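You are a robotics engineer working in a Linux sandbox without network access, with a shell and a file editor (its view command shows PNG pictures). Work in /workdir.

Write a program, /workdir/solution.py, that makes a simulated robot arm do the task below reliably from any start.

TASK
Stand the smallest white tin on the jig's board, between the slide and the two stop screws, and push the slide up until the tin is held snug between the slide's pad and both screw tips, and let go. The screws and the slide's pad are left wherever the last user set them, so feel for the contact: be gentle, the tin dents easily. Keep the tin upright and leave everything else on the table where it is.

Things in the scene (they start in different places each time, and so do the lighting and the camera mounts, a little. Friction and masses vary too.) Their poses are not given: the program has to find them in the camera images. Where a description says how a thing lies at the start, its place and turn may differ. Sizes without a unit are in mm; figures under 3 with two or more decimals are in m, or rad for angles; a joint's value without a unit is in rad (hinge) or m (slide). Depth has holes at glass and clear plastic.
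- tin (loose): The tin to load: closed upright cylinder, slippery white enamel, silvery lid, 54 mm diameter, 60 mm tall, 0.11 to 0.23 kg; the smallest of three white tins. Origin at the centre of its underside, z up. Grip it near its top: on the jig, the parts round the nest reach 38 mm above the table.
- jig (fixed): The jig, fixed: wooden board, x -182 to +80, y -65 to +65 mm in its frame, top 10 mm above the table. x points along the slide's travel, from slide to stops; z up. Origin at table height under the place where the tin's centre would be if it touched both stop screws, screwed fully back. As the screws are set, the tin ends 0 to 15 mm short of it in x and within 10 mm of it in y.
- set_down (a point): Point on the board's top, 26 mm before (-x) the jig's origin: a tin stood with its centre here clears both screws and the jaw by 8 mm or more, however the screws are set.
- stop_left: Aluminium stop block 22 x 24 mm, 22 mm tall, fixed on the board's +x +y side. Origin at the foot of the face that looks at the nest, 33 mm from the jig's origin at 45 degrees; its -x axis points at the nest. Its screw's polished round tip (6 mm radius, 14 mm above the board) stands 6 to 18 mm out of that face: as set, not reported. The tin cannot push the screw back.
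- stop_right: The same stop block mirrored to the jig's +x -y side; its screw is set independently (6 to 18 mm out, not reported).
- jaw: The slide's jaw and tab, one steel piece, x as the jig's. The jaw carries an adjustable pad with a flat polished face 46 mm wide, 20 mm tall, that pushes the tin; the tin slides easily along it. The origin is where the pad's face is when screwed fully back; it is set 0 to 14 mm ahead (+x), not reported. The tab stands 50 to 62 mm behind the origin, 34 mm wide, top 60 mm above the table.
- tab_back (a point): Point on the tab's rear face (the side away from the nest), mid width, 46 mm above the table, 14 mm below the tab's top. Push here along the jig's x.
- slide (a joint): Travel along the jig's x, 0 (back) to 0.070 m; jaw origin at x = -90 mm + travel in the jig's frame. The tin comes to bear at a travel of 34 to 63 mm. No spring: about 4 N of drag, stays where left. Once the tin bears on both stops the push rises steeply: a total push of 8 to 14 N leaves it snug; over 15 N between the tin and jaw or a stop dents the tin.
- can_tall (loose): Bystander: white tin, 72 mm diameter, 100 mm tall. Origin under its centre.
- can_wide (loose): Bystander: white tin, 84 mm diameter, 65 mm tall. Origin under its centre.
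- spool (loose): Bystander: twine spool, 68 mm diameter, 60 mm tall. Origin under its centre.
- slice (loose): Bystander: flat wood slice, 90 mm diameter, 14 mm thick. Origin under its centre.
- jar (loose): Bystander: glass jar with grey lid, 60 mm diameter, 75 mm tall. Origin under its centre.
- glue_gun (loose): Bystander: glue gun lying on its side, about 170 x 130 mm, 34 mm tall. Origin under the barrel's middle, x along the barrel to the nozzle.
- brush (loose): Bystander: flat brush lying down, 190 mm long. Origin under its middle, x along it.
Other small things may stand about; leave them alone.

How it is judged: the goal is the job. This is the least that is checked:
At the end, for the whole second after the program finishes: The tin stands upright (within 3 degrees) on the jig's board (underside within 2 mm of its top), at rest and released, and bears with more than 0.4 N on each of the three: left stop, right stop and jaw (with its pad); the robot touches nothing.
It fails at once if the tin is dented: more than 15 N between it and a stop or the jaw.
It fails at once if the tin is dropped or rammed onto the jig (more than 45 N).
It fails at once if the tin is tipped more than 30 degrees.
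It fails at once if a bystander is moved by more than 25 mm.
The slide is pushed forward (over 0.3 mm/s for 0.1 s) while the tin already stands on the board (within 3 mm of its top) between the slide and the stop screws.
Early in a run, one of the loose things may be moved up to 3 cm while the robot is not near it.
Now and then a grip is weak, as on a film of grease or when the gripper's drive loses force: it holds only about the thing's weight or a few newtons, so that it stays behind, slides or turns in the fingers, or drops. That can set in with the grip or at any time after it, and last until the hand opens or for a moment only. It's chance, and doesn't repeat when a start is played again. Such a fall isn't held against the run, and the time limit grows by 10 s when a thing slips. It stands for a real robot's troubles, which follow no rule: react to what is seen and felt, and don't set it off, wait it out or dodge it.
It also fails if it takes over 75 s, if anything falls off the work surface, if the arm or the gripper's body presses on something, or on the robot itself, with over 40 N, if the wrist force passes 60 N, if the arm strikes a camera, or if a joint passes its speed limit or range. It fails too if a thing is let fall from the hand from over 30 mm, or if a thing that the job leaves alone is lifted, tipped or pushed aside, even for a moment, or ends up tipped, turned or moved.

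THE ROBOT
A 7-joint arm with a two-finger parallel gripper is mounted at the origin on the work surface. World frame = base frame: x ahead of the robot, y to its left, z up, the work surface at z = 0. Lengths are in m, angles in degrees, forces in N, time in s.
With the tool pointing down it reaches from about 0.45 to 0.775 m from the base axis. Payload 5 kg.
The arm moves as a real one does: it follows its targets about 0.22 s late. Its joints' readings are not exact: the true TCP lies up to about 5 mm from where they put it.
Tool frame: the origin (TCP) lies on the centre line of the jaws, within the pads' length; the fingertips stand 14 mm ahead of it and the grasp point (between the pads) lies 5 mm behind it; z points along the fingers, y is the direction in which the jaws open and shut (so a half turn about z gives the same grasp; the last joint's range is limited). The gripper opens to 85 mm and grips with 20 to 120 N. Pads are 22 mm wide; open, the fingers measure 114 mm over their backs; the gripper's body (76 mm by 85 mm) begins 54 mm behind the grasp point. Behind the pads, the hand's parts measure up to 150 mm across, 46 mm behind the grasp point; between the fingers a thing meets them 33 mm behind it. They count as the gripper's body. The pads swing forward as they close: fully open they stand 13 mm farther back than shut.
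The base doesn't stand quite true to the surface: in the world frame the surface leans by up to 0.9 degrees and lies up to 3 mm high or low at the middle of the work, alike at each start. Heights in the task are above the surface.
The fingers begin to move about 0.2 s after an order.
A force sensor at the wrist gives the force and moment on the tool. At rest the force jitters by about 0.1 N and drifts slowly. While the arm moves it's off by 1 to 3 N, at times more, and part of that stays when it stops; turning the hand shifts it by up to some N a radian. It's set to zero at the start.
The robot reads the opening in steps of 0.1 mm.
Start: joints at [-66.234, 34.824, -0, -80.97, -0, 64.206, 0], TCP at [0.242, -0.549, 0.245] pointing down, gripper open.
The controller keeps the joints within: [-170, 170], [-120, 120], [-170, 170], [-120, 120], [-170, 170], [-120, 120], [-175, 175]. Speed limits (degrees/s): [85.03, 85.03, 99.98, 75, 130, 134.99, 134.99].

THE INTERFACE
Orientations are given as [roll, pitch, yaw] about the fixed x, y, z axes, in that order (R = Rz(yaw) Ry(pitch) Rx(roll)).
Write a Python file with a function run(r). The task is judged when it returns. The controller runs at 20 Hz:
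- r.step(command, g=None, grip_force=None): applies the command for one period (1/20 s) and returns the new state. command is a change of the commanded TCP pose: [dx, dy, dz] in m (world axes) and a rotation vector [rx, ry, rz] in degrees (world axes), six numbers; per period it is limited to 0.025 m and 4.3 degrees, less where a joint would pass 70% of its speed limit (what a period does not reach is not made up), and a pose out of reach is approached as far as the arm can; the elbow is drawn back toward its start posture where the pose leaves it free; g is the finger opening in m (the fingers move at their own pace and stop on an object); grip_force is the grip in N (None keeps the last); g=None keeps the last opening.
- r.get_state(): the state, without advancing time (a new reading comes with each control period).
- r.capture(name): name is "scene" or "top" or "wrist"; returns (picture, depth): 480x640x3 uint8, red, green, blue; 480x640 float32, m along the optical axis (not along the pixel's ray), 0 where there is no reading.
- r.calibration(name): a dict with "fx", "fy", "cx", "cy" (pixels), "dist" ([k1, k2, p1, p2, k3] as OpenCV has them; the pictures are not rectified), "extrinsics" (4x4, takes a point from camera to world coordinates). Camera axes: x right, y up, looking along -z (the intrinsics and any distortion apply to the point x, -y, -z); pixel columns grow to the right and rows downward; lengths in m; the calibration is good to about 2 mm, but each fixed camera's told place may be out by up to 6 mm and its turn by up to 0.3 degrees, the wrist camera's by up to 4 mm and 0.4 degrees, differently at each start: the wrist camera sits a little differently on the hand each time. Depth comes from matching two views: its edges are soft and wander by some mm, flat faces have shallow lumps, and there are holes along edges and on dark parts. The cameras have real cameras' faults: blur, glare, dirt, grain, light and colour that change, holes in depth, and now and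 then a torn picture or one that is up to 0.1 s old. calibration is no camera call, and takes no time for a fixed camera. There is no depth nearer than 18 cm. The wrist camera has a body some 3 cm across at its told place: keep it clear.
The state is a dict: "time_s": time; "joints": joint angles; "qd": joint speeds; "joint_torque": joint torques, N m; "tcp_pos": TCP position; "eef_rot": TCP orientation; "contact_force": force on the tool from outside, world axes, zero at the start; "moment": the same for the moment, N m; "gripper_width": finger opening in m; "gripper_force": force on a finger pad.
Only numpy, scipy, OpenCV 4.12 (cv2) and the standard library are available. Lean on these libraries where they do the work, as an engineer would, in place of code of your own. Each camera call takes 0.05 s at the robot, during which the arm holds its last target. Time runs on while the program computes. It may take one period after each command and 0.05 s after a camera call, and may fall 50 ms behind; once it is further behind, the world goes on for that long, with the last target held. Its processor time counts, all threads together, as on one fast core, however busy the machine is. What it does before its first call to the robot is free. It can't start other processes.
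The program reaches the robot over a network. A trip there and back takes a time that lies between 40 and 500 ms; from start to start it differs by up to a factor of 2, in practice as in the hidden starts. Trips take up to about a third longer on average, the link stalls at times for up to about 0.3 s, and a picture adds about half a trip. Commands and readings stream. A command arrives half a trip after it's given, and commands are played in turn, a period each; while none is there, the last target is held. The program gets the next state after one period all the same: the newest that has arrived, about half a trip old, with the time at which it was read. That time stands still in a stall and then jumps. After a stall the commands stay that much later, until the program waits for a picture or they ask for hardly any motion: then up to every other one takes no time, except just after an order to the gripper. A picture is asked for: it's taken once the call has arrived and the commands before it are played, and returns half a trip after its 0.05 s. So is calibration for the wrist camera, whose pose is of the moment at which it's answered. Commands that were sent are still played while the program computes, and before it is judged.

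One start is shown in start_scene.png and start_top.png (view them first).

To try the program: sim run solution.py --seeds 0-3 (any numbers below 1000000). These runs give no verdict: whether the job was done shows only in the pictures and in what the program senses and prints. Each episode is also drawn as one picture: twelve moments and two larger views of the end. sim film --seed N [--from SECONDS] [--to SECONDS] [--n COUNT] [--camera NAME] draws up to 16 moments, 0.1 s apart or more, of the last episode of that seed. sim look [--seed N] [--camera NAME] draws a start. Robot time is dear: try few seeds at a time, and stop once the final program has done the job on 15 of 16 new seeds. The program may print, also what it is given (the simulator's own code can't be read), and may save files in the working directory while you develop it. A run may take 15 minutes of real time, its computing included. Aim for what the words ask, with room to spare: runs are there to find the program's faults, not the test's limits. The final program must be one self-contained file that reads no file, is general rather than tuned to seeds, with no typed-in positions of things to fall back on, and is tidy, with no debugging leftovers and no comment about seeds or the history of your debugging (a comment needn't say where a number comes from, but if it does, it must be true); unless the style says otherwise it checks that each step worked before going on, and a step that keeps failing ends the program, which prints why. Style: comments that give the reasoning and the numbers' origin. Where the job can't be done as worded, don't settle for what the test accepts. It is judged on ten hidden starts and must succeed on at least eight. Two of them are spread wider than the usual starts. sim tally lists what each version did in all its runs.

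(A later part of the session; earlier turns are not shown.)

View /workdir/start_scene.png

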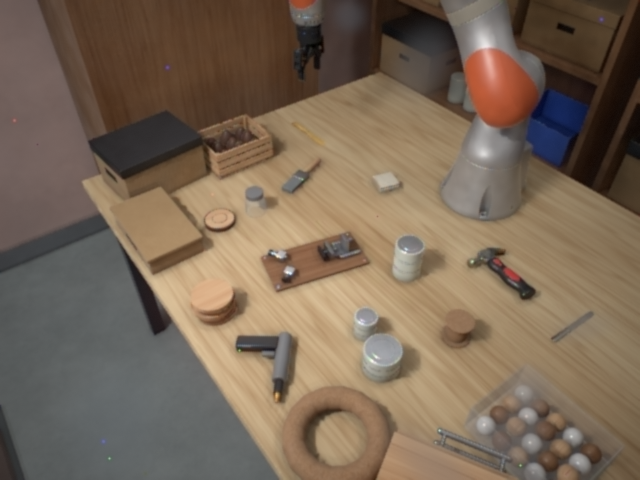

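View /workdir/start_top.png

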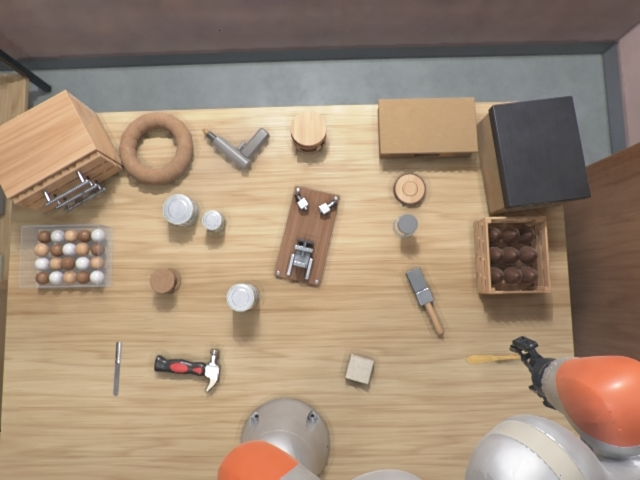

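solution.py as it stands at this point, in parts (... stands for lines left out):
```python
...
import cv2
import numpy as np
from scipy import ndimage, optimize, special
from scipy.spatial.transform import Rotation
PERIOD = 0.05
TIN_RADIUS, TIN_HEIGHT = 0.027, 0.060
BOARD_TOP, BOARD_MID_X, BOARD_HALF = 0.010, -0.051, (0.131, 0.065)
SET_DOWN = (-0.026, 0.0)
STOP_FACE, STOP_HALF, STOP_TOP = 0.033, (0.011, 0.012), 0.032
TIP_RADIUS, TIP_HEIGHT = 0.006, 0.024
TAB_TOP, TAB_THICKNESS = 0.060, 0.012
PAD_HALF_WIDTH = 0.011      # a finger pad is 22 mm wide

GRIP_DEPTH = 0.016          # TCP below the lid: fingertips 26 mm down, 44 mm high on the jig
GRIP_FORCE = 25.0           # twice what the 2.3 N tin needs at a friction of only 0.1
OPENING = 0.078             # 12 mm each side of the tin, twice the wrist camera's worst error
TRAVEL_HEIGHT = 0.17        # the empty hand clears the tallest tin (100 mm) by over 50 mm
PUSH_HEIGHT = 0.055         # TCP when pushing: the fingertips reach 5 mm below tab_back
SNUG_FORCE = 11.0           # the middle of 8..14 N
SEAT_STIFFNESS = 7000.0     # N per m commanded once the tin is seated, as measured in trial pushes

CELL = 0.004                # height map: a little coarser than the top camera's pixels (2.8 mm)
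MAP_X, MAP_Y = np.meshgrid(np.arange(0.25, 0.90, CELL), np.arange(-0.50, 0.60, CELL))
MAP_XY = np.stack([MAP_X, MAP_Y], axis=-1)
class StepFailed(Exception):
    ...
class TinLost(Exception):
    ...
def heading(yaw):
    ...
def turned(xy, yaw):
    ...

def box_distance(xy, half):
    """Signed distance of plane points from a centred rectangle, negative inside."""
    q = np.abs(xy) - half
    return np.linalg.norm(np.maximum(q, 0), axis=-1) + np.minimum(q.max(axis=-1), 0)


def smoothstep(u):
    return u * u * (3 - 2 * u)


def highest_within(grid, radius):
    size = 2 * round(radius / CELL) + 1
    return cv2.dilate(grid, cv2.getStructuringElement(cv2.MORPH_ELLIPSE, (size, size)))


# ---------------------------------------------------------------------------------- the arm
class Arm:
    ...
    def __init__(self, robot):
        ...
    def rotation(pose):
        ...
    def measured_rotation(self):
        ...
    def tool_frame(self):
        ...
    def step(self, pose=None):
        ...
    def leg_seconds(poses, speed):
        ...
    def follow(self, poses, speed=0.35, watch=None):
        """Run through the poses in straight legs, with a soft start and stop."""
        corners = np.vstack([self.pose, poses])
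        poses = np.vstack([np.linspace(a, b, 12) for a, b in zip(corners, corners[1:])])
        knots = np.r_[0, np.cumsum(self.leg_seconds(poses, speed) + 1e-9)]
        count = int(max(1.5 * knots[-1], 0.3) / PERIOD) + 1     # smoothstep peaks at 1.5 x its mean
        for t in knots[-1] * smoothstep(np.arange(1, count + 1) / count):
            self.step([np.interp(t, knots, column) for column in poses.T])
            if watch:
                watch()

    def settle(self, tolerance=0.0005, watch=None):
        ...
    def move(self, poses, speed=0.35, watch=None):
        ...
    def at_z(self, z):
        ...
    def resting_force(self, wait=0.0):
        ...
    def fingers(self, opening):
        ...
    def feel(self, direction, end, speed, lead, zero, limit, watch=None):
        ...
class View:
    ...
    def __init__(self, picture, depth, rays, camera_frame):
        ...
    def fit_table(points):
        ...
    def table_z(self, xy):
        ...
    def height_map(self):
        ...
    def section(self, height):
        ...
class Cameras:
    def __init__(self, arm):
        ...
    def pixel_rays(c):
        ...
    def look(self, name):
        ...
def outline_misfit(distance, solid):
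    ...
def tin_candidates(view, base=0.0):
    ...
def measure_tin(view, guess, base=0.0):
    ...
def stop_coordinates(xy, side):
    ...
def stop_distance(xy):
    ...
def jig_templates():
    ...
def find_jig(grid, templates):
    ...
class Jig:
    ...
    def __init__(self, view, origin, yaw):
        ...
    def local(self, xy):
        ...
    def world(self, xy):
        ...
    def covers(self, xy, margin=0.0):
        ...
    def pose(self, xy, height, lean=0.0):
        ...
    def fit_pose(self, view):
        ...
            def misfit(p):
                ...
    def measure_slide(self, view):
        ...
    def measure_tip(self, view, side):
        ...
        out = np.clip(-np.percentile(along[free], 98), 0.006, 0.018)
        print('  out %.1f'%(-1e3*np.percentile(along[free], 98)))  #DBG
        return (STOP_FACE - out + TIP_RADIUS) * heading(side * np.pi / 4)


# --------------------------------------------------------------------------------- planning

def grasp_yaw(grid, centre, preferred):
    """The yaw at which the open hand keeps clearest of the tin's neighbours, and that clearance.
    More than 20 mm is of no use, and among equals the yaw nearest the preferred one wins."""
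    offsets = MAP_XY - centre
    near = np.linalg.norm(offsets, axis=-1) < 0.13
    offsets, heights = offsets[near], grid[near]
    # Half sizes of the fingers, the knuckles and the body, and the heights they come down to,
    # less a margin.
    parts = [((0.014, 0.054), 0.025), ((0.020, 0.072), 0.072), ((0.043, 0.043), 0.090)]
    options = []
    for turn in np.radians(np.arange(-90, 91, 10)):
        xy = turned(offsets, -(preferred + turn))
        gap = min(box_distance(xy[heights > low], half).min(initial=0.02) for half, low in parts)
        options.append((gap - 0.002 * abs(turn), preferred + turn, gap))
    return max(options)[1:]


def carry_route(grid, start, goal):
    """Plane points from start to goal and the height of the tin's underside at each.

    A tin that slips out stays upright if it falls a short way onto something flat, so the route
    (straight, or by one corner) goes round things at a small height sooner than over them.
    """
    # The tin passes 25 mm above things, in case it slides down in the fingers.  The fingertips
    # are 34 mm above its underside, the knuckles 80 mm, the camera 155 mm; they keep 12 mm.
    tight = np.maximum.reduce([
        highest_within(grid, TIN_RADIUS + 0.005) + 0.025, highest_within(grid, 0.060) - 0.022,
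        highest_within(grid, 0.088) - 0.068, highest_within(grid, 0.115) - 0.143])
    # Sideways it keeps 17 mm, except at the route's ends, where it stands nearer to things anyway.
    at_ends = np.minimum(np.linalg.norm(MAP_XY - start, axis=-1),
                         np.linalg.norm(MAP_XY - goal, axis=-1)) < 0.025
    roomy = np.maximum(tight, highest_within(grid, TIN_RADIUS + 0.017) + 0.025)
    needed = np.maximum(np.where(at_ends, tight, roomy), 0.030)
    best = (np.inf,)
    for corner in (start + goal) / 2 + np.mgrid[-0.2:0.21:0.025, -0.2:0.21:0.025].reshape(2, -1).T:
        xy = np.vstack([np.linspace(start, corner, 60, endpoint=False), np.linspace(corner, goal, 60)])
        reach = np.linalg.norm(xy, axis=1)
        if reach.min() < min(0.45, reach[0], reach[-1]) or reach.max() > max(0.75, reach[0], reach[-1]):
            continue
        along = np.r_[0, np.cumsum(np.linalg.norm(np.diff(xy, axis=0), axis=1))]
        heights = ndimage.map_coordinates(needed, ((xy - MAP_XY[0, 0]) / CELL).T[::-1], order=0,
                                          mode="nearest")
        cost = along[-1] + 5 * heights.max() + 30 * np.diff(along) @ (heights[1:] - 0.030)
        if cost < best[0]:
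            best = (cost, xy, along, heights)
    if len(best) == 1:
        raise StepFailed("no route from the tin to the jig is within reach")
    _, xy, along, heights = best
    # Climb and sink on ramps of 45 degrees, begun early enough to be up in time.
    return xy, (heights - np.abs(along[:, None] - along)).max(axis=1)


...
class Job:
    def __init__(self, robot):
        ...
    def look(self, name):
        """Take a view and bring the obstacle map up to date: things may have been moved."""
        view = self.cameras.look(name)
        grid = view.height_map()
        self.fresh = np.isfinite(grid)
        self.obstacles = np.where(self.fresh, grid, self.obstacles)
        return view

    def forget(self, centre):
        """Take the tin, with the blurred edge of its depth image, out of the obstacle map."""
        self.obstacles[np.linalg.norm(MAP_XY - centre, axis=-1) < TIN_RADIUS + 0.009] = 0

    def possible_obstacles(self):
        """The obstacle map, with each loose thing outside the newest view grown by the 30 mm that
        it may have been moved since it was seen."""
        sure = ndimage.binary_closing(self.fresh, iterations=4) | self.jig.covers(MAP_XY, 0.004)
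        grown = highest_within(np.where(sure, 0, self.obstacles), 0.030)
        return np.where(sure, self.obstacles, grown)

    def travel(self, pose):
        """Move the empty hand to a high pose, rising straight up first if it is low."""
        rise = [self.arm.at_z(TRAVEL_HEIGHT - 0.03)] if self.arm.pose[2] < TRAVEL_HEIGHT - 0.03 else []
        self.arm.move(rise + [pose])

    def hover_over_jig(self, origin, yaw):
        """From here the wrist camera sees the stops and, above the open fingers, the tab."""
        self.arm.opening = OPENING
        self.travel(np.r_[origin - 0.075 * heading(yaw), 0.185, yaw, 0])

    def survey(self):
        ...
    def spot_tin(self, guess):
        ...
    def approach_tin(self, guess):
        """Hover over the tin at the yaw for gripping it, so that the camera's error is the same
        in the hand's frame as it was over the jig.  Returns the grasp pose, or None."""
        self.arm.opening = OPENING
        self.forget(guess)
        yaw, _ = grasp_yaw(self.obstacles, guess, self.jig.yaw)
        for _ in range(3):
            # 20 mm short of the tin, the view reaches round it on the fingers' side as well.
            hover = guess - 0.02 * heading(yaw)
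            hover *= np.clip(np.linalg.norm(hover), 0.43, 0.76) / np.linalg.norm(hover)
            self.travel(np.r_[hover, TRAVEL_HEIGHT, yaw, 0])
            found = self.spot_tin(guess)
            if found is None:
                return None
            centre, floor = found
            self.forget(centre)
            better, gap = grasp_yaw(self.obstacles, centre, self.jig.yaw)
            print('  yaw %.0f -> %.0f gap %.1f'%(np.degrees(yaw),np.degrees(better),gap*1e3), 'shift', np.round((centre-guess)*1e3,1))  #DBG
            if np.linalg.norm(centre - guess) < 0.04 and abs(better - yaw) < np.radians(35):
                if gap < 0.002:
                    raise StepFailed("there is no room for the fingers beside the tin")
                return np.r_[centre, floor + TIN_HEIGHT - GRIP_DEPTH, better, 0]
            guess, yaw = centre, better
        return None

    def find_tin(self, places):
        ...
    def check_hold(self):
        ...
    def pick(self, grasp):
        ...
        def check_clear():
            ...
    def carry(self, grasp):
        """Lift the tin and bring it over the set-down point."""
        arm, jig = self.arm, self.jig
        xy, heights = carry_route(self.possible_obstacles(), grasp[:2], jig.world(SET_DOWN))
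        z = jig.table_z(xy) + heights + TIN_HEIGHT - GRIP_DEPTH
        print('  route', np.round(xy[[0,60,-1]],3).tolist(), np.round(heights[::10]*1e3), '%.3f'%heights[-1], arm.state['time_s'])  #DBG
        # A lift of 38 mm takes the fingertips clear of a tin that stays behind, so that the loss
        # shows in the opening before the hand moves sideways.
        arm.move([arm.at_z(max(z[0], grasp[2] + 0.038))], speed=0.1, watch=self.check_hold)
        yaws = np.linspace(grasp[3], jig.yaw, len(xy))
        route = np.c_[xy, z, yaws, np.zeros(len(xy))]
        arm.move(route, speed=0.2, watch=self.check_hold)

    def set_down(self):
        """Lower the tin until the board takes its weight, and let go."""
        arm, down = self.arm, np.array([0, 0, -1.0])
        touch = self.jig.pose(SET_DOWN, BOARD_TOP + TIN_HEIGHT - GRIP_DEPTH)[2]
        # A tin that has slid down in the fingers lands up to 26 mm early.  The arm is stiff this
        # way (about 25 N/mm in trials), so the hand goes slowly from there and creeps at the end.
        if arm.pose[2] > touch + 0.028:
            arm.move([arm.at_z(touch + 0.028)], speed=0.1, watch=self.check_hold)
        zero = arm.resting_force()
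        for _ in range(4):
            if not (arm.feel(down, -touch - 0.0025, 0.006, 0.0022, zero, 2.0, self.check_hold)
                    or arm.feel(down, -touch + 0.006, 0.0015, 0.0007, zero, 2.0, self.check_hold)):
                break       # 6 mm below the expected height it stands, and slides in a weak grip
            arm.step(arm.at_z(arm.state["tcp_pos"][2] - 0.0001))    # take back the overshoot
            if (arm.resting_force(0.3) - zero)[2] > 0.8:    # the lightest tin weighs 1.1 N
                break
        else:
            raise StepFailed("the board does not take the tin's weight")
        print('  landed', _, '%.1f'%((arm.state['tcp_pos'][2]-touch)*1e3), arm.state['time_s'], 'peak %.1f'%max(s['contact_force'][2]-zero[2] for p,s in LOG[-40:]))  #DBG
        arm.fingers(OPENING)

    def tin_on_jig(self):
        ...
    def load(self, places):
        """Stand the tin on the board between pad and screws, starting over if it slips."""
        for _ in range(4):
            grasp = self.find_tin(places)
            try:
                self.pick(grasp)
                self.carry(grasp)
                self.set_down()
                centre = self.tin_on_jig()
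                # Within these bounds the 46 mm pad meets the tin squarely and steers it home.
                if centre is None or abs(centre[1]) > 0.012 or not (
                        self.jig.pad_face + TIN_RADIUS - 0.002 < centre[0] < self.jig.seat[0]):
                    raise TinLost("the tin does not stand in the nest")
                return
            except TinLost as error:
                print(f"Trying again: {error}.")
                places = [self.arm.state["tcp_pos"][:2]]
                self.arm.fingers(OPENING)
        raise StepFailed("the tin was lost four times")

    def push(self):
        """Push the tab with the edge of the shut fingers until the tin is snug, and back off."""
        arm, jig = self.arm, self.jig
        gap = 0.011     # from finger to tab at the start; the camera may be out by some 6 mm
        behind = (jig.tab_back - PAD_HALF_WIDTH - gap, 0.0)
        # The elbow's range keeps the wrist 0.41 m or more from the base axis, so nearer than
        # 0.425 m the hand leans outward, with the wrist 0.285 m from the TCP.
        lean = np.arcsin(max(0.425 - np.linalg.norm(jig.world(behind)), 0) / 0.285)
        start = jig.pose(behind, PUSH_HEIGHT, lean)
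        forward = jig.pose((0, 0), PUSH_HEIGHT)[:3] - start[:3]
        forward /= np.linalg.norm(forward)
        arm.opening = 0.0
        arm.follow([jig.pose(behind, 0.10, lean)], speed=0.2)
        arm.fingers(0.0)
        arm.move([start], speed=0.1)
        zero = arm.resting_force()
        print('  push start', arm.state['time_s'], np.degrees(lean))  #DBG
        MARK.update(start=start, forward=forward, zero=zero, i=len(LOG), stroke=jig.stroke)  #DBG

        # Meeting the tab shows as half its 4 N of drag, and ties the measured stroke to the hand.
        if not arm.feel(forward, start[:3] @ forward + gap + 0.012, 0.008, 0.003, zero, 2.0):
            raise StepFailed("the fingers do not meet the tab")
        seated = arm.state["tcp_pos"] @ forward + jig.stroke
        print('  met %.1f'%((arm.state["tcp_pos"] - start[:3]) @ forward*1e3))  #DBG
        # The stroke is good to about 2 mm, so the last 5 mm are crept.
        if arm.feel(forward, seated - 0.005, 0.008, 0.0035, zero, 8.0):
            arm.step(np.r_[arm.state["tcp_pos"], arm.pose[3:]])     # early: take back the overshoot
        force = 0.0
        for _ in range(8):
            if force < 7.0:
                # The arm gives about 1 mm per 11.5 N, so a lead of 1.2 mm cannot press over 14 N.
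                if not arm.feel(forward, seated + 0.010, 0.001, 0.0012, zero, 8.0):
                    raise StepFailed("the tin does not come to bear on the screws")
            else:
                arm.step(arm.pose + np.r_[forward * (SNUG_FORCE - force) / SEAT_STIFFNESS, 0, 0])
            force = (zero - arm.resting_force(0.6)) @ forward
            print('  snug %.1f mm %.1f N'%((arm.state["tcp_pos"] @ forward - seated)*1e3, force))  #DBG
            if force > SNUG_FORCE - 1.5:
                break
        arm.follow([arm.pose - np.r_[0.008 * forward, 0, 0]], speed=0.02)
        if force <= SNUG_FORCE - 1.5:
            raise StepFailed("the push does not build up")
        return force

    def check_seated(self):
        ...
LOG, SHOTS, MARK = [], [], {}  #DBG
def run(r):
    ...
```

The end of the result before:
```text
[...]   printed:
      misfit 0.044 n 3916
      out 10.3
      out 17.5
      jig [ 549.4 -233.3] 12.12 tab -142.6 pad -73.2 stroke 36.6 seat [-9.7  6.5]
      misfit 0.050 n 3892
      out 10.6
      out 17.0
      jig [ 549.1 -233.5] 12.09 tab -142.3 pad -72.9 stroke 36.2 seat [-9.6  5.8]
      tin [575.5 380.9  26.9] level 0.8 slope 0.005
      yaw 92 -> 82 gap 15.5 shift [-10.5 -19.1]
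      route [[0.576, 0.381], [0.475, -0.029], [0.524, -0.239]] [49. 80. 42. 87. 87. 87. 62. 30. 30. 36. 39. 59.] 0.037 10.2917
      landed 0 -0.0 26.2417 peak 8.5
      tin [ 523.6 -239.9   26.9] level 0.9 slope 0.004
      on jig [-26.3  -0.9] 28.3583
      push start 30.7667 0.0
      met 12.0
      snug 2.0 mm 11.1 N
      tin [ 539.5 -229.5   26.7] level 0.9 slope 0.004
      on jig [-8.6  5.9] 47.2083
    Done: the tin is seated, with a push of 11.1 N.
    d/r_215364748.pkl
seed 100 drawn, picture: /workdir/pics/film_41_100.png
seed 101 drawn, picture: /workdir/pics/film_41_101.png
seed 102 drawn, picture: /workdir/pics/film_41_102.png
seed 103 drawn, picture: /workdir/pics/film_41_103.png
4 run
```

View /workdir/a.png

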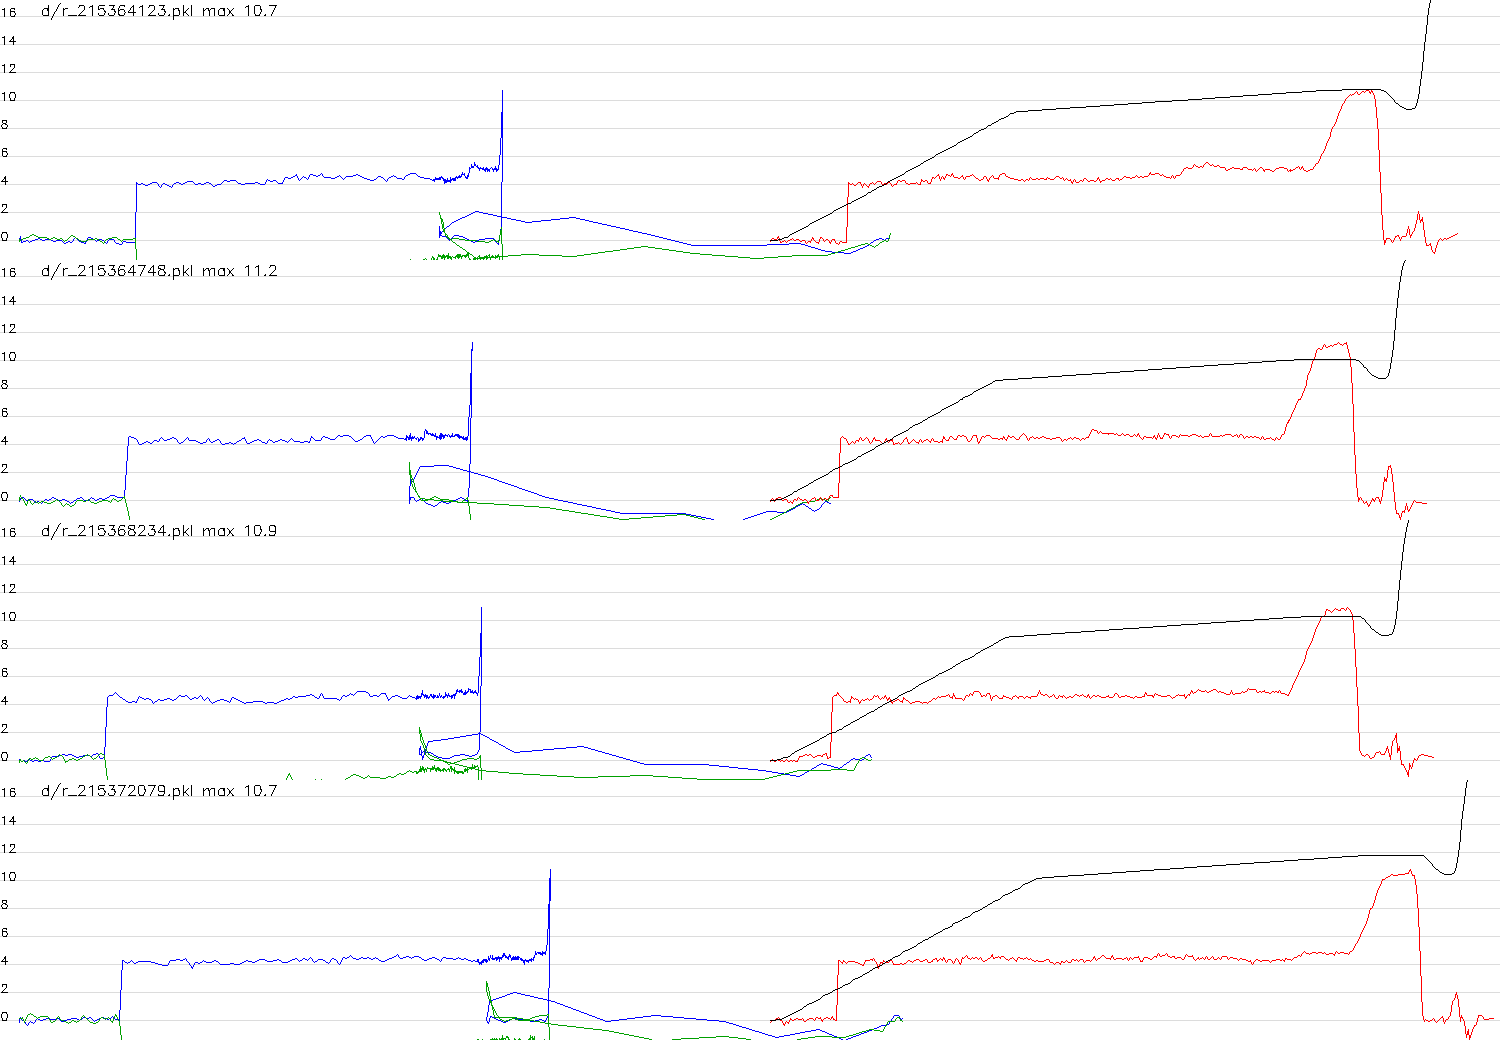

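```bash
cd /workdir; cat > ed.py <<'E'
s=open('solution.py').read()
def rep(a,b):
    global s
    assert s.count(a)==1,a
    s=s.replace(a,b)
def between(a,b,new):
    global s
    i=s.index(a);j=s.index(b,i);s=s[:i]+new+s[j:]
def save(): open('solution.py','w').write(s)
E
python3 - <<'E'
from ed import *
between("def smoothstep","def highest_within","")
between("        count = int(max(1.5","            self.step([np.interp",'''        rate = np.convolve(np.ones(int(knots[-1] / PERIOD) + 1), np.ones(8))    # ramps of 0.4 s
        for t in knots[-1] * np.cumsum(rate) / rate.sum():
''')
between("def grasp_yaw","    offsets = MAP_XY - centre",'''def grasp_yaw(grid, centre, jig_yaw, present):
    """The yaw, within a quarter turn of the jig's, at which the open hand keeps clearest of the
    tin's neighbours, and that clearance.  15 mm is ample; among equals the smallest turn wins."""
''')
between("    for turn in np.radians(np.arange(-90","    return max(options)",'''    for yaw in jig_yaw + np.radians(np.arange(-90, 91, 10)):
        xy = turned(offsets, -yaw)
        gap = min(box_distance(xy[heights > low], half).min(initial=0.015) for half, low in parts)
        options.append((gap - 0.003 * abs(yaw - present), yaw, gap))
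''')
rep("grasp_yaw(self.obstacles, guess, self.jig.yaw)","grasp_yaw(self.obstacles, guess, self.jig.yaw, self.arm.pose[3])")
rep("grasp_yaw(self.obstacles, centre, self.jig.yaw)","grasp_yaw(self.obstacles, centre, self.jig.yaw, yaw)")
rep("speed=0.2, watch=self.check_hold","speed=0.18, watch=self.check_hold")
rep("""            except TinLost as error:
""","""            except TinLost as error:
                print(self.arm.state['time_s'])  #DBG
""")
save()
E
sim run solution.py --seeds 104-115 > o.txt; grep -vE "misfit|  out |drawn|   tin \[" o.txt
```

```text
seed 104: ran (43.49 s, 0.75 s of it while the program computed)
  peaks (forces smoothed over 0.04 s; joint_speed as a share of its limit): {'wrist_N': 11.23, 'joint_speed': 0.45}
  printed:
      jig [607.  -40.3] 14.61 tab -143.3 pad -74.9 stroke 45.1 seat [-2.9  1.6]
      jig [607.  -40.5] 14.69 tab -143.1 pad -74.8 stroke 44.9 seat [-2.9  1.7]
      yaw -5 -> 25 gap 14.6 shift [-11.6 -15.4]
      route [[0.546, 0.089], [0.564, 0.071], [0.582, -0.047]] [30. 31. 35. 39. 43. 47. 52. 52. 48. 57. 58. 50.] 0.036 9.0167
      landed 0 -0.3 19.1167 peak 8.9
      on jig [-27.5   2.1] 21.175
      push start 23.8333 0.0
      met 11.9
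      snug 2.3 mm 10.6 N
      on jig [-1.7  1.6] 42.0833
    Done: the tin is seated, with a push of 10.6 N.
    d/r_215483192.pkl
seed 105: ran (41.8 s, 0.67 s of it while the program computed)
  peaks (forces smoothed over 0.04 s; joint_speed as a share of its limit): {'wrist_N': 12.43, 'joint_speed': 0.4}
  printed:
      jig [ 620.4 -126.7] -7.77 tab -149.9 pad -78.8 stroke 37.2 seat [-14.6   0. ]
      jig [ 620.2 -126.7] -7.80 tab -149.7 pad -78.6 stroke 37.0 seat [-14.6   0. ]
      yaw -8 -> 2 gap 14.0 shift [9.9 9.6]
      route [[0.544, 0.09], [0.594, -0.067], [0.594, -0.123]] [44. 38. 32. 30. 36. 36. 36. 44. 53. 56. 48. 38.] 0.036 8.9583
      landed 0 -0.1 19.6167 peak 9.6
      on jig [-25.9  -2. ] 21.7833
      push start 24.4833 0.0
      met 9.0
      snug 1.4 mm 10.4 N
      on jig [-14.4  -0.8] 40.4
    Done: the tin is seated, with a push of 10.4 N.
    d/r_215480629.pkl
seed 106: ran (50.03 s, 0.77 s of it while the program computed)
  peaks (forces smoothed over 0.04 s; joint_speed as a share of its limit): {'wrist_N': 11.44, 'joint_speed': 0.51}
  printed:
      jig [ 621.2 -224.7] -2.08 tab -150.6 pad -85.5 stroke 51.9 seat [-6.7 -3.8]
      jig [ 621.1 -224.6] -2.00 tab -150.6 pad -85.5 stroke 52.4 seat [-6.1 -3.3]
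      yaw 18 -> 68 gap 13.3 shift [32.8 -7.9]
      yaw 68 -> 68 gap 14.1 shift [-1.7 -0.6]
      route [[0.745, 0.02], [0.595, -0.152], [0.595, -0.224]] [48. 55. 52. 30. 30. 36. 36. 44. 55. 57. 53. 41.] 0.040 11.2667
      landed 0 -0.0 24.3667 peak 7.5
      on jig [-25.4   0.9] 26.5333
      push start 29.25 0.0
      met 10.0
      snug 2.4 mm 10.6 N
      on jig [-5.8 -4.8] 48.6
    Done: the tin is seated, with a push of 10.6 N.
    d/r_215496175.pkl
seed 107: ran (49.43 s, 0.74 s of it while the program computed)
  peaks (forces smoothed over 0.04 s; joint_speed as a share of its limit): {'wrist_N': 10.86, 'joint_speed': 0.56}
  printed:
      jig [ 644.6 -122.9] 8.06 tab -149.7 pad -77.7 stroke 46.6 seat [-4.1 -0.1]
      jig [ 644.6 -122.9] 8.05 tab -150.1 pad -78.1 stroke 46.9 seat [-4.2 -0.1]
      yaw -82 -> -72 gap 15.0 shift [-11.1 -14.3]
      route [[0.423, 0.226], [0.596, 0.225], [0.619, -0.127]] [35. 50. 74. 48. 35. 44. 67. 90. 90. 90. 48. 58.] 0.036 10.6917
      landed 0 -0.2 23.5333 peak 6.3
      on jig [-26.7   1. ] 25.7667
      push start 28.375 0.0
      met 9.1
      snug 3.2 mm 10.5 N
      on jig [-2.8 -0.2] 47.9917
    Done: the tin is seated, with a push of 10.5 N.
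    d/r_215491144.pkl
seed 108: ran (44.94 s, 0.47 s of it while the program computed)
  peaks (forces smoothed over 0.04 s; joint_speed as a share of its limit): {'wrist_N': 11.01, 'joint_speed': 0.38}
  printed:
      jig [ 636.6 -213. ] -5.52 tab -145.8 pad -80.0 stroke 48.0 seat [-4.9 -1.9]
      jig [ 636.5 -213.2] -5.52 tab -145.9 pad -80.1 stroke 48.4 seat [-4.7 -1.8]
      yaw -6 -> 14 gap 15.0 shift [-22.5 -10.6]
      route [[0.68, 0.029], [0.62, -0.116], [0.611, -0.211]] [48. 58. 58. 48. 30. 30. 36. 36. 45. 52. 58. 47.] 0.036 8.9583
      landed 0 -0.4 20.5583 peak 9.6
      on jig [-26.9   1.7] 22.7833
      push start 25.325 0.0
      met 12.6
      snug 1.9 mm 10.6 N
      on jig [-3.8 -2.3] 43.5
    Done: the tin is seated, with a push of 10.6 N.
    d/r_215554565.pkl
seed 109: ran (47.22 s, 0.71 s of it while the program computed)
  peaks (forces smoothed over 0.04 s; joint_speed as a share of its limit): {'wrist_N': 10.82, 'joint_speed': 0.53}
  printed:
      jig [ 580.9 -103. ] 7.29 tab -144.3 pad -77.5 stroke 40.3 seat [-10.2   6.6]
      jig [ 580.8 -103.2] 7.21 tab -144.2 pad -77.4 stroke 40.0 seat [-10.4   6.4]
      yaw 47 -> 47 gap 15.0 shift [-5.2 -2. ]
      route [[0.629, 0.274], [0.742, 0.059], [0.555, -0.106]] [46. 60. 40. 42. 30. 58. 62. 61. 44. 59. 59. 59.] 0.041 9.4583
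      landed 0 -0.2 24.5583 peak 8.5
      on jig [-26.4  -3.3] 26.625
      push start 29.175 0.0
      met 9.4
      snug 1.5 mm 10.2 N
      on jig [-9.9  5.9] 45.8167
    Done: the tin is seated, with a push of 10.2 N.
    d/r_215560773.pkl
seed 110: ran (10.64 s, 0.4 s of it while the program computed)
  peaks (forces smoothed over 0.04 s; joint_speed as a share of its limit): {'wrist_N': 1.74, 'joint_speed': 0.55}
  printed:
      jig [678.  -20.6] -0.06 tab -141.9 pad -70.2 stroke 33.4 seat [-9.8 -6.4]
      jig [678.4 -20.6] -0.05 tab -142.4 pad -70.5 stroke 33.3 seat [-10.1  -6.5]
      yaw -80 -> -20 gap -6.6 shift [ 29.4 -16.6]
      yaw -20 -> -30 gap 1.3 shift [-0.6  0.5]
    Stopped: there is no room for the fingers beside the tin.
    d/r_215517634.pkl
seed 111: ran (45.18 s, 0.66 s of it while the program computed)
  peaks (forces smoothed over 0.04 s; joint_speed as a share of its limit): {'wrist_N': 10.69, 'joint_speed': 0.36}
  printed:
      jig [ 645.1 -104.8] 5.49 tab -144.8 pad -79.0 stroke 41.6 seat [-10.5   4. ]
      jig [ 645.1 -104.9] 5.47 tab -145.1 pad -78.9 stroke 41.5 seat [-10.4   4.3]
      yaw 5 -> -5 gap 9.6 shift [-21.4  19.5]
      route [[0.545, 0.088], [0.582, 0.04], [0.619, -0.107]] [78. 70. 60. 53. 44. 34. 30. 30. 36. 36. 37. 52.] 0.036 9.575
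      landed 0 -0.2 20.825 peak 10.1
      on jig [-26.5   1.4] 23.125
      push start 25.825 0.0
      met 11.6
      snug 1.7 mm 10.6 N
      on jig [-10.2   3.5] 43.7417
    Done: the tin is seated, with a push of 10.6 N.
    d/r_215565321.pkl
seed 112: ran (44.38 s, 0.47 s of it while the program computed)
  peaks (forces smoothed over 0.04 s; joint_speed as a share of its limit): {'wrist_N': 11.86, 'joint_speed': 0.54}
  printed:
      jig [ 605.  -116.3] -16.49 tab -142.8 pad -75.2 stroke 39.8 seat [-8.4  7.8]
      jig [ 604.8 -116.6] -16.59 tab -142.8 pad -75.1 stroke 39.5 seat [-8.6  7.8]
      yaw -77 -> -77 gap 15.0 shift [5.7 5.6]
      route [[0.572, 0.166], [0.601, 0.003], [0.58, -0.109]] [30. 30. 30. 30. 30. 30. 32. 36. 36. 36. 53. 49.] 0.037 9.1583
      landed 0 -0.1 21.1083 peak 6.5
      on jig [-26.7  -0.5] 23.2583
      push start 25.7583 0.0
      met 9.5
      snug 1.8 mm 10.2 N
      on jig [-7.7  6.6] 42.9833
    Done: the tin is seated, with a push of 10.2 N.
    d/r_215581253.pkl
seed 113: ran (46.83 s, 0.67 s of it while the program computed)
  peaks (forces smoothed over 0.04 s; joint_speed as a share of its limit): {'wrist_N': 10.98, 'joint_speed': 0.52}
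  printed:
      jig [ 530.1 -257.8] 3.66 tab -148.2 pad -83.7 stroke 46.4 seat [-10.3  -6.5]
      jig [ 530.1 -257.9] 3.64 tab -148.6 pad -83.8 stroke 46.5 seat [-10.3  -6.5]
      yaw 44 -> 54 gap 15.0 shift [18.9 -5.9]
      route [[0.681, 0.19], [0.693, 0.065], [0.504, -0.259]] [57. 61. 61. 61. 60. 60. 58. 33. 30. 30. 45. 59.] 0.045 9.3333
      landed 0 -0.1 22.5167 peak 7.6
      on jig [-26.4   0.1] 24.6
      push start 27.2 0.0
      met 5.8
      snug 2.5 mm 10.3 N
      on jig [-9.6 -6.4] 45.4417
    Done: the tin is seated, with a push of 10.3 N.
    d/r_215614473.pkl
seed 114: ran (47.53 s, 0.81 s of it while the program computed)
  peaks (forces smoothed over 0.04 s; joint_speed as a share of its limit): {'wrist_N': 9.94, 'joint_speed': 0.4}
  printed:
      jig [ 612.7 -223.1] 6.92 tab -143.7 pad -81.4 stroke 46.4 seat [-8.  -8.9]
      jig [ 612.4 -223.3] 6.78 tab -143.2 pad -81.3 stroke 46.4 seat [-7.9 -9. ]
      yaw 57 -> 87 gap 15.0 shift [  5.  -26.7]
      route [[0.587, 0.297], [0.562, -0.14], [0.587, -0.226]] [55. 65. 95. 96. 96. 43. 36. 36. 36. 47. 54. 42.] 0.036 10.2667
      landed 0 -0.2 23.1667 peak 8.1
      on jig [-27.4   1. ] 25.375
      push start 28.1333 0.0
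      met 10.5
      snug 2.0 mm 10.2 N
      on jig [-7.1 -9. ] 46.05
    Done: the tin is seated, with a push of 10.2 N.
    d/r_215621418.pkl
seed 115: ran (45.01 s, 0.82 s of it while the program computed)
  peaks (forces smoothed over 0.04 s; joint_speed as a share of its limit): {'wrist_N': 9.94, 'joint_speed': 0.43}
  printed:
      jig [ 574.8 -181.1] 4.45 tab -152.6 pad -84.6 stroke 53.2 seat [-4.4  1.3]
      jig [ 574.7 -181.3] 4.44 tab -152.2 pad -84.4 stroke 53.0 seat [-4.4  1.2]
      yaw 4 -> 14 gap 15.0 shift [-12.2 -18.5]
      route [[0.582, 0.085], [0.615, 0.051], [0.549, -0.183]] [31. 39. 47. 55. 56. 48. 41. 30. 30. 31. 59. 59.] 0.036 9.3333
      landed 0 -0.5 20.5333 peak 11.7
      on jig [-26.2   1.4] 22.6917
      push start 25.3583 0.0
      met 8.9
      snug 1.6 mm 10.1 N
      on jig [-3.6  1.1] 43.6
    Done: the tin is seated, with a push of 10.1 N.
    d/r_215621926.pkl
12 run
```

```bash
cd /workdir; cat > s.py <<'E'
from solution import *
import pickle,sys
L,S,M=pickle.load(open(sys.argv[1],'rb'))
o=pickle.load(open(sorted(__import__('glob').glob('d/p_*'))[0],'rb'))
rays={'top':Cameras.pixel_rays(o['top'][1]),'wrist':Cameras.pixel_rays(o['j0'][1])}
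R=[]
for n,im,d,f,t in [S[int(i)] for i in sys.argv[2:]]:
    v=View(im,d,rays[n],f);g=v.height_map()
    h=cv2.applyColorMap(np.clip(np.nan_to_num(g)/.11*255,0,255).astype('u1'),cv2.COLORMAP_TURBO);h[np.isnan(g)]=0
    h=np.rot90(h[80:240,20:140][::-1]);h=cv2.resize(np.ascontiguousarray(h),(640,480),interpolation=0)
    R.append(np.vstack([im[...,::-1],h]))
cv2.imwrite('a.png',np.hstack(R))
E
python3 s.py d/r_215517634.pkl 0 3 4
```

View /workdir/a.png

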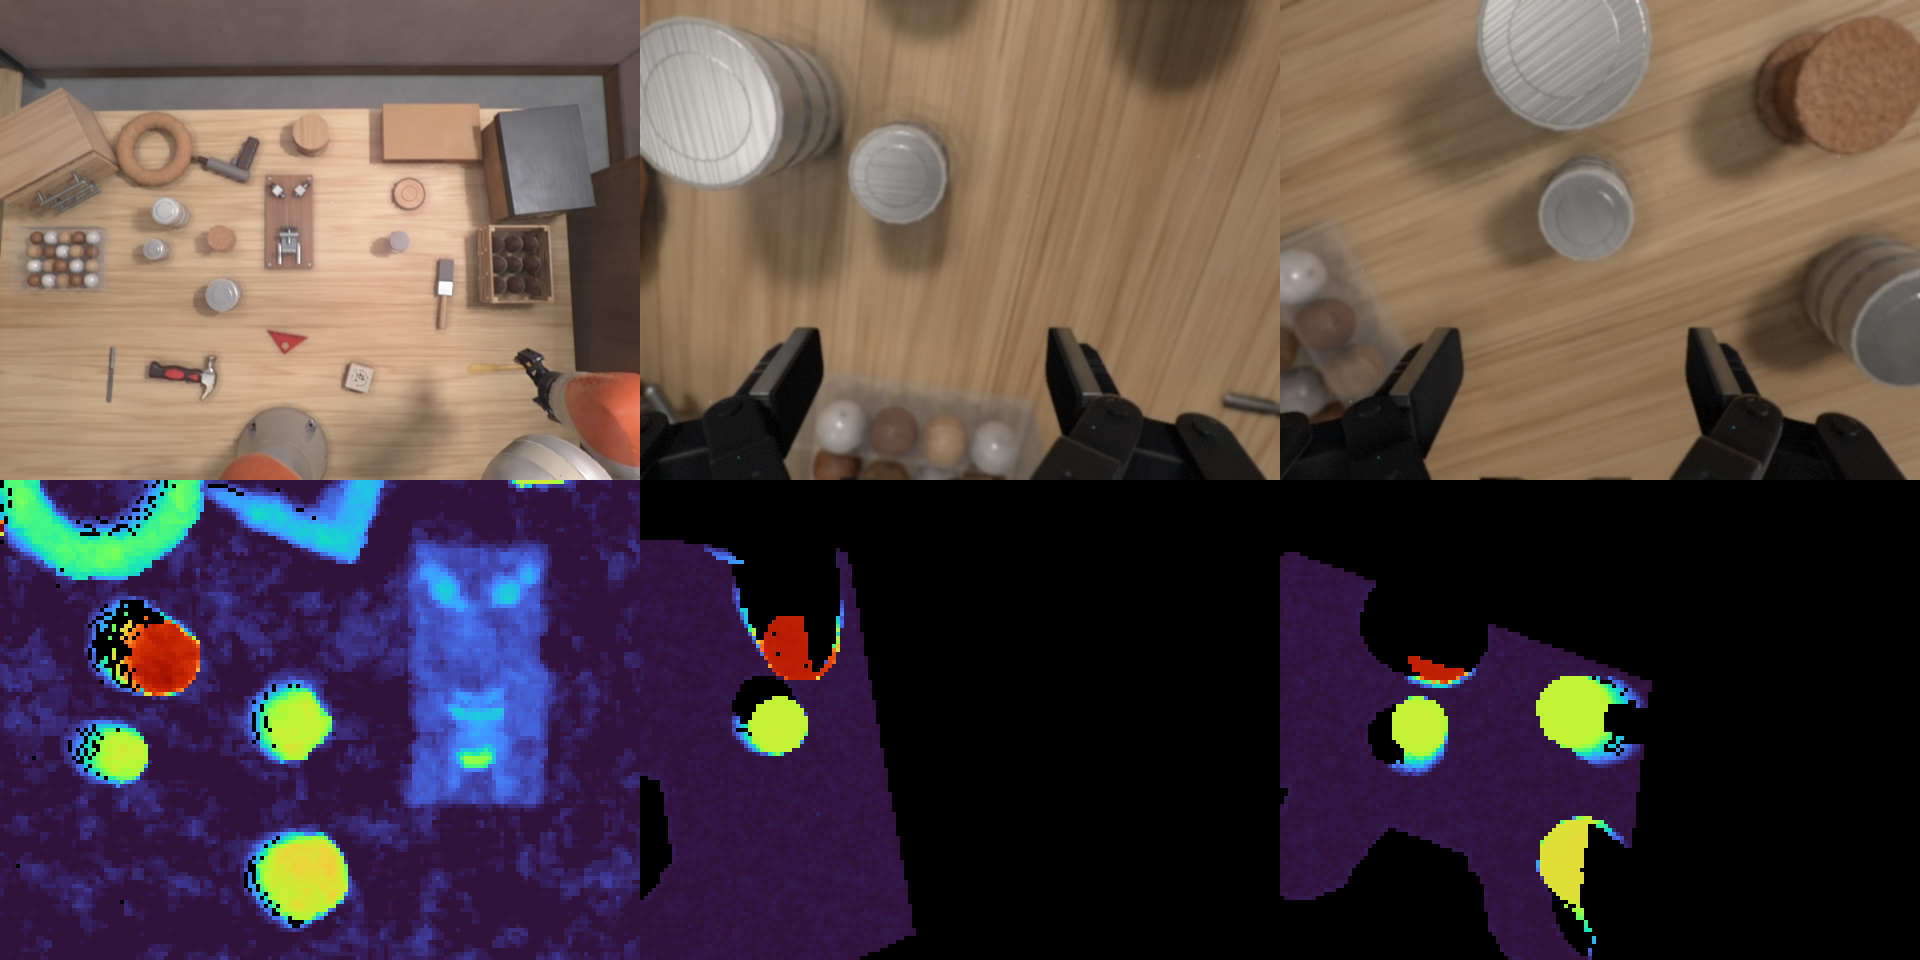

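```bash
cd /workdir; python3 - <<'E'
from ed import *
rep("GRIP_DEPTH = 0.016          # TCP below the lid: fingertips 26 mm down, 44 mm high on the jig",
    "GRIP_DEPTH = 0.013          # TCP below the lid: the gripper's body stays 6 mm over the tallest tin")
rep("TRAVEL_HEIGHT = 0.17        # the empty hand clears the tallest tin (100 mm) by over 50 mm",
    "TRAVEL_HEIGHT = 0.19        # keeps even the tallest tin (100 mm) beyond the depth's blind 18 cm")
rep("0.185, yaw, 0])","TRAVEL_HEIGHT, yaw, 0])")
rep("""        rise = [self.arm.at_z(TRAVEL_HEIGHT - 0.03)] if self.arm.pose[2] < TRAVEL_HEIGHT - 0.03 else []
""","""        clear = 0.15    # the fingertips pass 35 mm over the tallest tin
        rise = [self.arm.at_z(clear)] if self.arm.pose[2] < clear else []
""")
between("    # Half sizes of the fingers","    options = []",'''    # Half sizes of the fingers, the knuckles and the body, and the heights from which things are
    # in their way.  The body (38 x 43 mm) just clears every tin, so it counts as 6 mm smaller.
    parts = [((0.014, 0.054), 0.025), ((0.020, 0.072), 0.072), ((0.032, 0.037), 0.090)]
''')
between("    def forget(self","    def possible_obstacles",'''    def forget(self, centre):
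        """Take the tin out of the obstacle map, with the skirt that soft depth edges leave round it."""
        distance = np.linalg.norm(MAP_XY - centre, axis=-1)
        old_skirt = (distance < 2 * TIN_RADIUS) & (self.obstacles < TIN_HEIGHT - 0.01) & ~self.fresh
        self.obstacles[(distance < TIN_RADIUS + 0.009) | old_skirt] = 0

''')
rep("are 34 mm above its underside, the knuckles 80 mm, the camera 155 mm; they keep 12 mm.","are 34 mm or more above its underside, the knuckles 80, the camera 155; they keep 12 mm.")
rep("lands up to 26 mm early","lands up to 25 mm early")
rep("""touch + 0.028:
            arm.move([arm.at_z(touch + 0.028)]""","""touch + 0.027:
            arm.move([arm.at_z(touch + 0.027)]""")
rep("gap = 0.011     #","gap = 0.013     #")
save()
E
cat > inj.txt <<'E'

_run = run
class Faulty:
    def __init__(s, r): s.r=r; s.done=False; s.n=0; s.p=None; s.st=None
    def __getattr__(s,k): return getattr(s.r,k)
    def step(s,c,g=None,grip_force=None):
        st=s.st
        if st and not s.done and g==0 and abs(st['gripper_width']-.054)<.003:
            if s.p is None: s.p=st['tcp_pos'].copy()
            d=st['tcp_pos']-s.p
            if COND: s.done=True; s.n=STEPS; print('INJECT',st['time_s'],st['tcp_pos'])
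        if s.n>0 and g==0: s.n-=1; g=.057
        s.st=s.r.step(c,g=g,grip_force=grip_force); return s.st
def run(r): _run(Faulty(r))
E
(cat solution.py; sed 's/COND/np.hypot(*d[:2])>.07/; s/STEPS/8/' inj.txt) > injB.py
(cat solution.py; sed 's/COND/d[2]>.0005/; s/STEPS/14/' inj.txt) > injA.py
(sim run solution.py --seeds 110; sim run injA.py --seeds 104;  sim run injB.py --seeds 112,105) | grep -vE "misfit|  out "
```

```text
seed 110: ran (46.46 s, 0.76 s of it while the program computed)
  peaks (forces smoothed over 0.04 s; joint_speed as a share of its limit): {'wrist_N': 11.67, 'joint_speed': 0.41}
  printed:
      jig [678.3 -20.6] -0.08 tab -142.2 pad -70.7 stroke 33.8 seat [-9.9 -6. ]
      jig [678.3 -20.7] -0.09 tab -142.5 pad -70.6 stroke 33.7 seat [-9.9 -5.8]
      tin [561.9 320.9  26.5] level 0.5 slope 0.004
      yaw -0 -> -10 gap 14.4 shift [ 31.9 -11.1]
      route [[0.562, 0.321], [0.532, 0.275], [0.652, -0.021]] [79. 79. 79. 78. 74. 65. 56. 86. 86. 86. 85. 60.] 0.036 10.3667
      landed 0 -0.2 22.8583 peak 8.7
      tin [652.7 -19.4  27.1] level 0.5 slope 0.004
      on jig [-25.6   1.3] 25.1833
      push start 28.0583 0.0
      met 13.2
      snug 1.7 mm 10.9 N
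      tin [669.4 -26.9  26.4] level 0.5 slope 0.004
      on jig [-8.9 -6.2] 45.0167
    Done: the tin is seated, with a push of 10.9 N.
    d/r_215762107.pkl
seed 110 drawn, picture: /workdir/pics/film_54_110.png
1 run
seed 104: ran (50.85 s, 0.79 s of it while the program computed)
  peaks (forces smoothed over 0.04 s; joint_speed as a share of its limit): {'wrist_N': 11.12, 'joint_speed': 0.45}
  printed:
      jig [607.  -40.4] 14.71 tab -143.3 pad -74.9 stroke 45.0 seat [-2.9  1.8]
      jig [607.1 -40.4] 14.70 tab -143.3 pad -75.1 stroke 45.2 seat [-2.9  2.4]
      tin [546.4  89.   27.1] level 0.8 slope 0.007
      yaw -5 -> 25 gap 14.7 shift [-11.6 -15. ]
      route [[0.546, 0.089], [0.564, 0.071], [0.582, -0.047]] [31. 35. 39. 44. 48. 52. 56. 56. 46. 57. 58. 50.] 0.036 9.0167
    INJECT 9.3167 [0.54628793 0.08896995 0.05237044]
    10.4083
    Trying again: the tin is not between the fingers.
      tin [545.4  87.8  26.8] level 0.7 slope 0.001
      yaw 25 -> 25 gap 15.0 shift [-1.1 -1.2]
      route [[0.545, 0.088], [0.564, -0.005], [0.582, -0.047]] [54. 60. 60. 60. 48. 40. 55. 55. 58. 57. 49. 41.] 0.036 16.2083
      landed 0 -0.1 26.4083 peak 10.1
      tin [580.7 -45.5  26.7] level 0.8 slope 0.002
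      on jig [-26.8   1.7] 28.475
      push start 31.05 0.0
      met 14.0
      snug 2.2 mm 10.3 N
      tin [604.6 -39.4  26.8] level 0.9 slope 0.005
      on jig [-2.1  1.6] 49.4333
    Done: the tin is seated, with a push of 10.3 N.
    d/r_215860910.pkl
seed 104 drawn, picture: /workdir/pics/film_55_104.png
1 run
seed 112: ran (54.09 s, 0.84 s of it while the program computed)
  peaks (forces smoothed over 0.04 s; joint_speed as a share of its limit): {'wrist_N': 11.89, 'joint_speed': 0.55}
  printed:
      jig [ 604.9 -116.3] -16.51 tab -142.8 pad -75.2 stroke 39.7 seat [-8.5  7.5]
      jig [ 605.  -116.5] -16.49 tab -142.9 pad -75.4 stroke 39.5 seat [-8.9  7.5]
      tin [571.8 165.7  26.9] level 0.7 slope 0.003
      yaw -76 -> -76 gap 14.7 shift [5.8 5.7]
      route [[0.572, 0.166], [0.601, 0.003], [0.58, -0.109]] [30. 30. 30. 30. 30. 30. 31. 36. 36. 37. 52. 49.] 0.037 9.3833
    INJECT 11.4833 [0.58443253 0.09644507 0.0819342 ]
    12.2833
    Trying again: the tin is not between the fingers.
      tin [582.4  18.9  26.9] level 0.8 slope 0.005
      yaw -26 -> -26 gap 15.0 shift [-10.1  61.5]
      tin [582.3  20.   26.8] level 0.7 slope 0.004
      yaw -26 -> -26 gap 15.0 shift [-0.   1.1]
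      route [[0.582, 0.02], [0.606, 0.005], [0.58, -0.109]] [30. 30. 30. 30. 30. 30. 30. 36. 36. 42. 56. 51.] 0.036 20.0917
      landed 0 -0.2 30.2417 peak 10.7
      tin [ 579.6 -109.6   26.9] level 0.8 slope 0.006
      on jig [-26.4  -0.6] 32.3917
      push start 35.0 0.0
      met 11.3
      snug 1.9 mm 10.3 N
      tin [ 599.6 -108.    27.1] level 0.8 slope 0.003
      on jig [-7.6  6.6] 52.6417
    Done: the tin is seated, with a push of 10.3 N.
    d/r_215959006.pkl
seed 105: ran (52.52 s, 0.7 s of it while the program computed)
  peaks (forces smoothed over 0.04 s; joint_speed as a share of its limit): {'wrist_N': 12.35, 'joint_speed': 0.4}
  printed:
      jig [ 620.1 -126.4] -7.73 tab -149.2 pad -78.2 stroke 36.6 seat [-14.6   0. ]
      jig [ 620.6 -126.6] -7.75 tab -150.1 pad -78.8 stroke 37.2 seat [-14.6   0. ]
      tin [544.   89.3  26.7] level 0.8 slope 0.013
      yaw -8 -> 12 gap 15.0 shift [6.  9.3]
      route [[0.544, 0.089], [0.594, 0.008], [0.594, -0.123]] [45. 45. 45. 34. 30. 30. 30. 36. 36. 36. 42. 47.] 0.036 9.0167
    INJECT 11.425 [0.59175402 0.00226365 0.08253654]
    12.4167
    Trying again: the tin is not between the fingers.
      tin [ 594.8 -109.1   26.9] level 0.8 slope 0.007
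      yaw -8 -> 2 gap 15.0 shift [0.4 7.3]
      route [[0.595, -0.109], [0.595, -0.116], [0.594, -0.123]] [47. 48. 49. 50. 52. 52. 52. 53. 54. 54. 54. 54.] 0.054 18.6167
      landed 0 -0.1 29.7167 peak 8.9
      tin [ 594.3 -124.5   26.9] level 0.8 slope 0.007
      on jig [-25.9  -1.6] 31.875
      push start 34.525 0.0
      met 10.5
      snug 1.7 mm 10.4 N
      tin [ 606.2 -125.5   26.5] level 0.7 slope 0.002
      on jig [-13.9  -1. ] 51.0583
    Done: the tin is seated, with a push of 10.4 N.
    d/r_215957530.pkl
seed 105 drawn, picture: /workdir/pics/film_57_105.png
seed 112 drawn, picture: /workdir/pics/film_57_112.png
2 run
```

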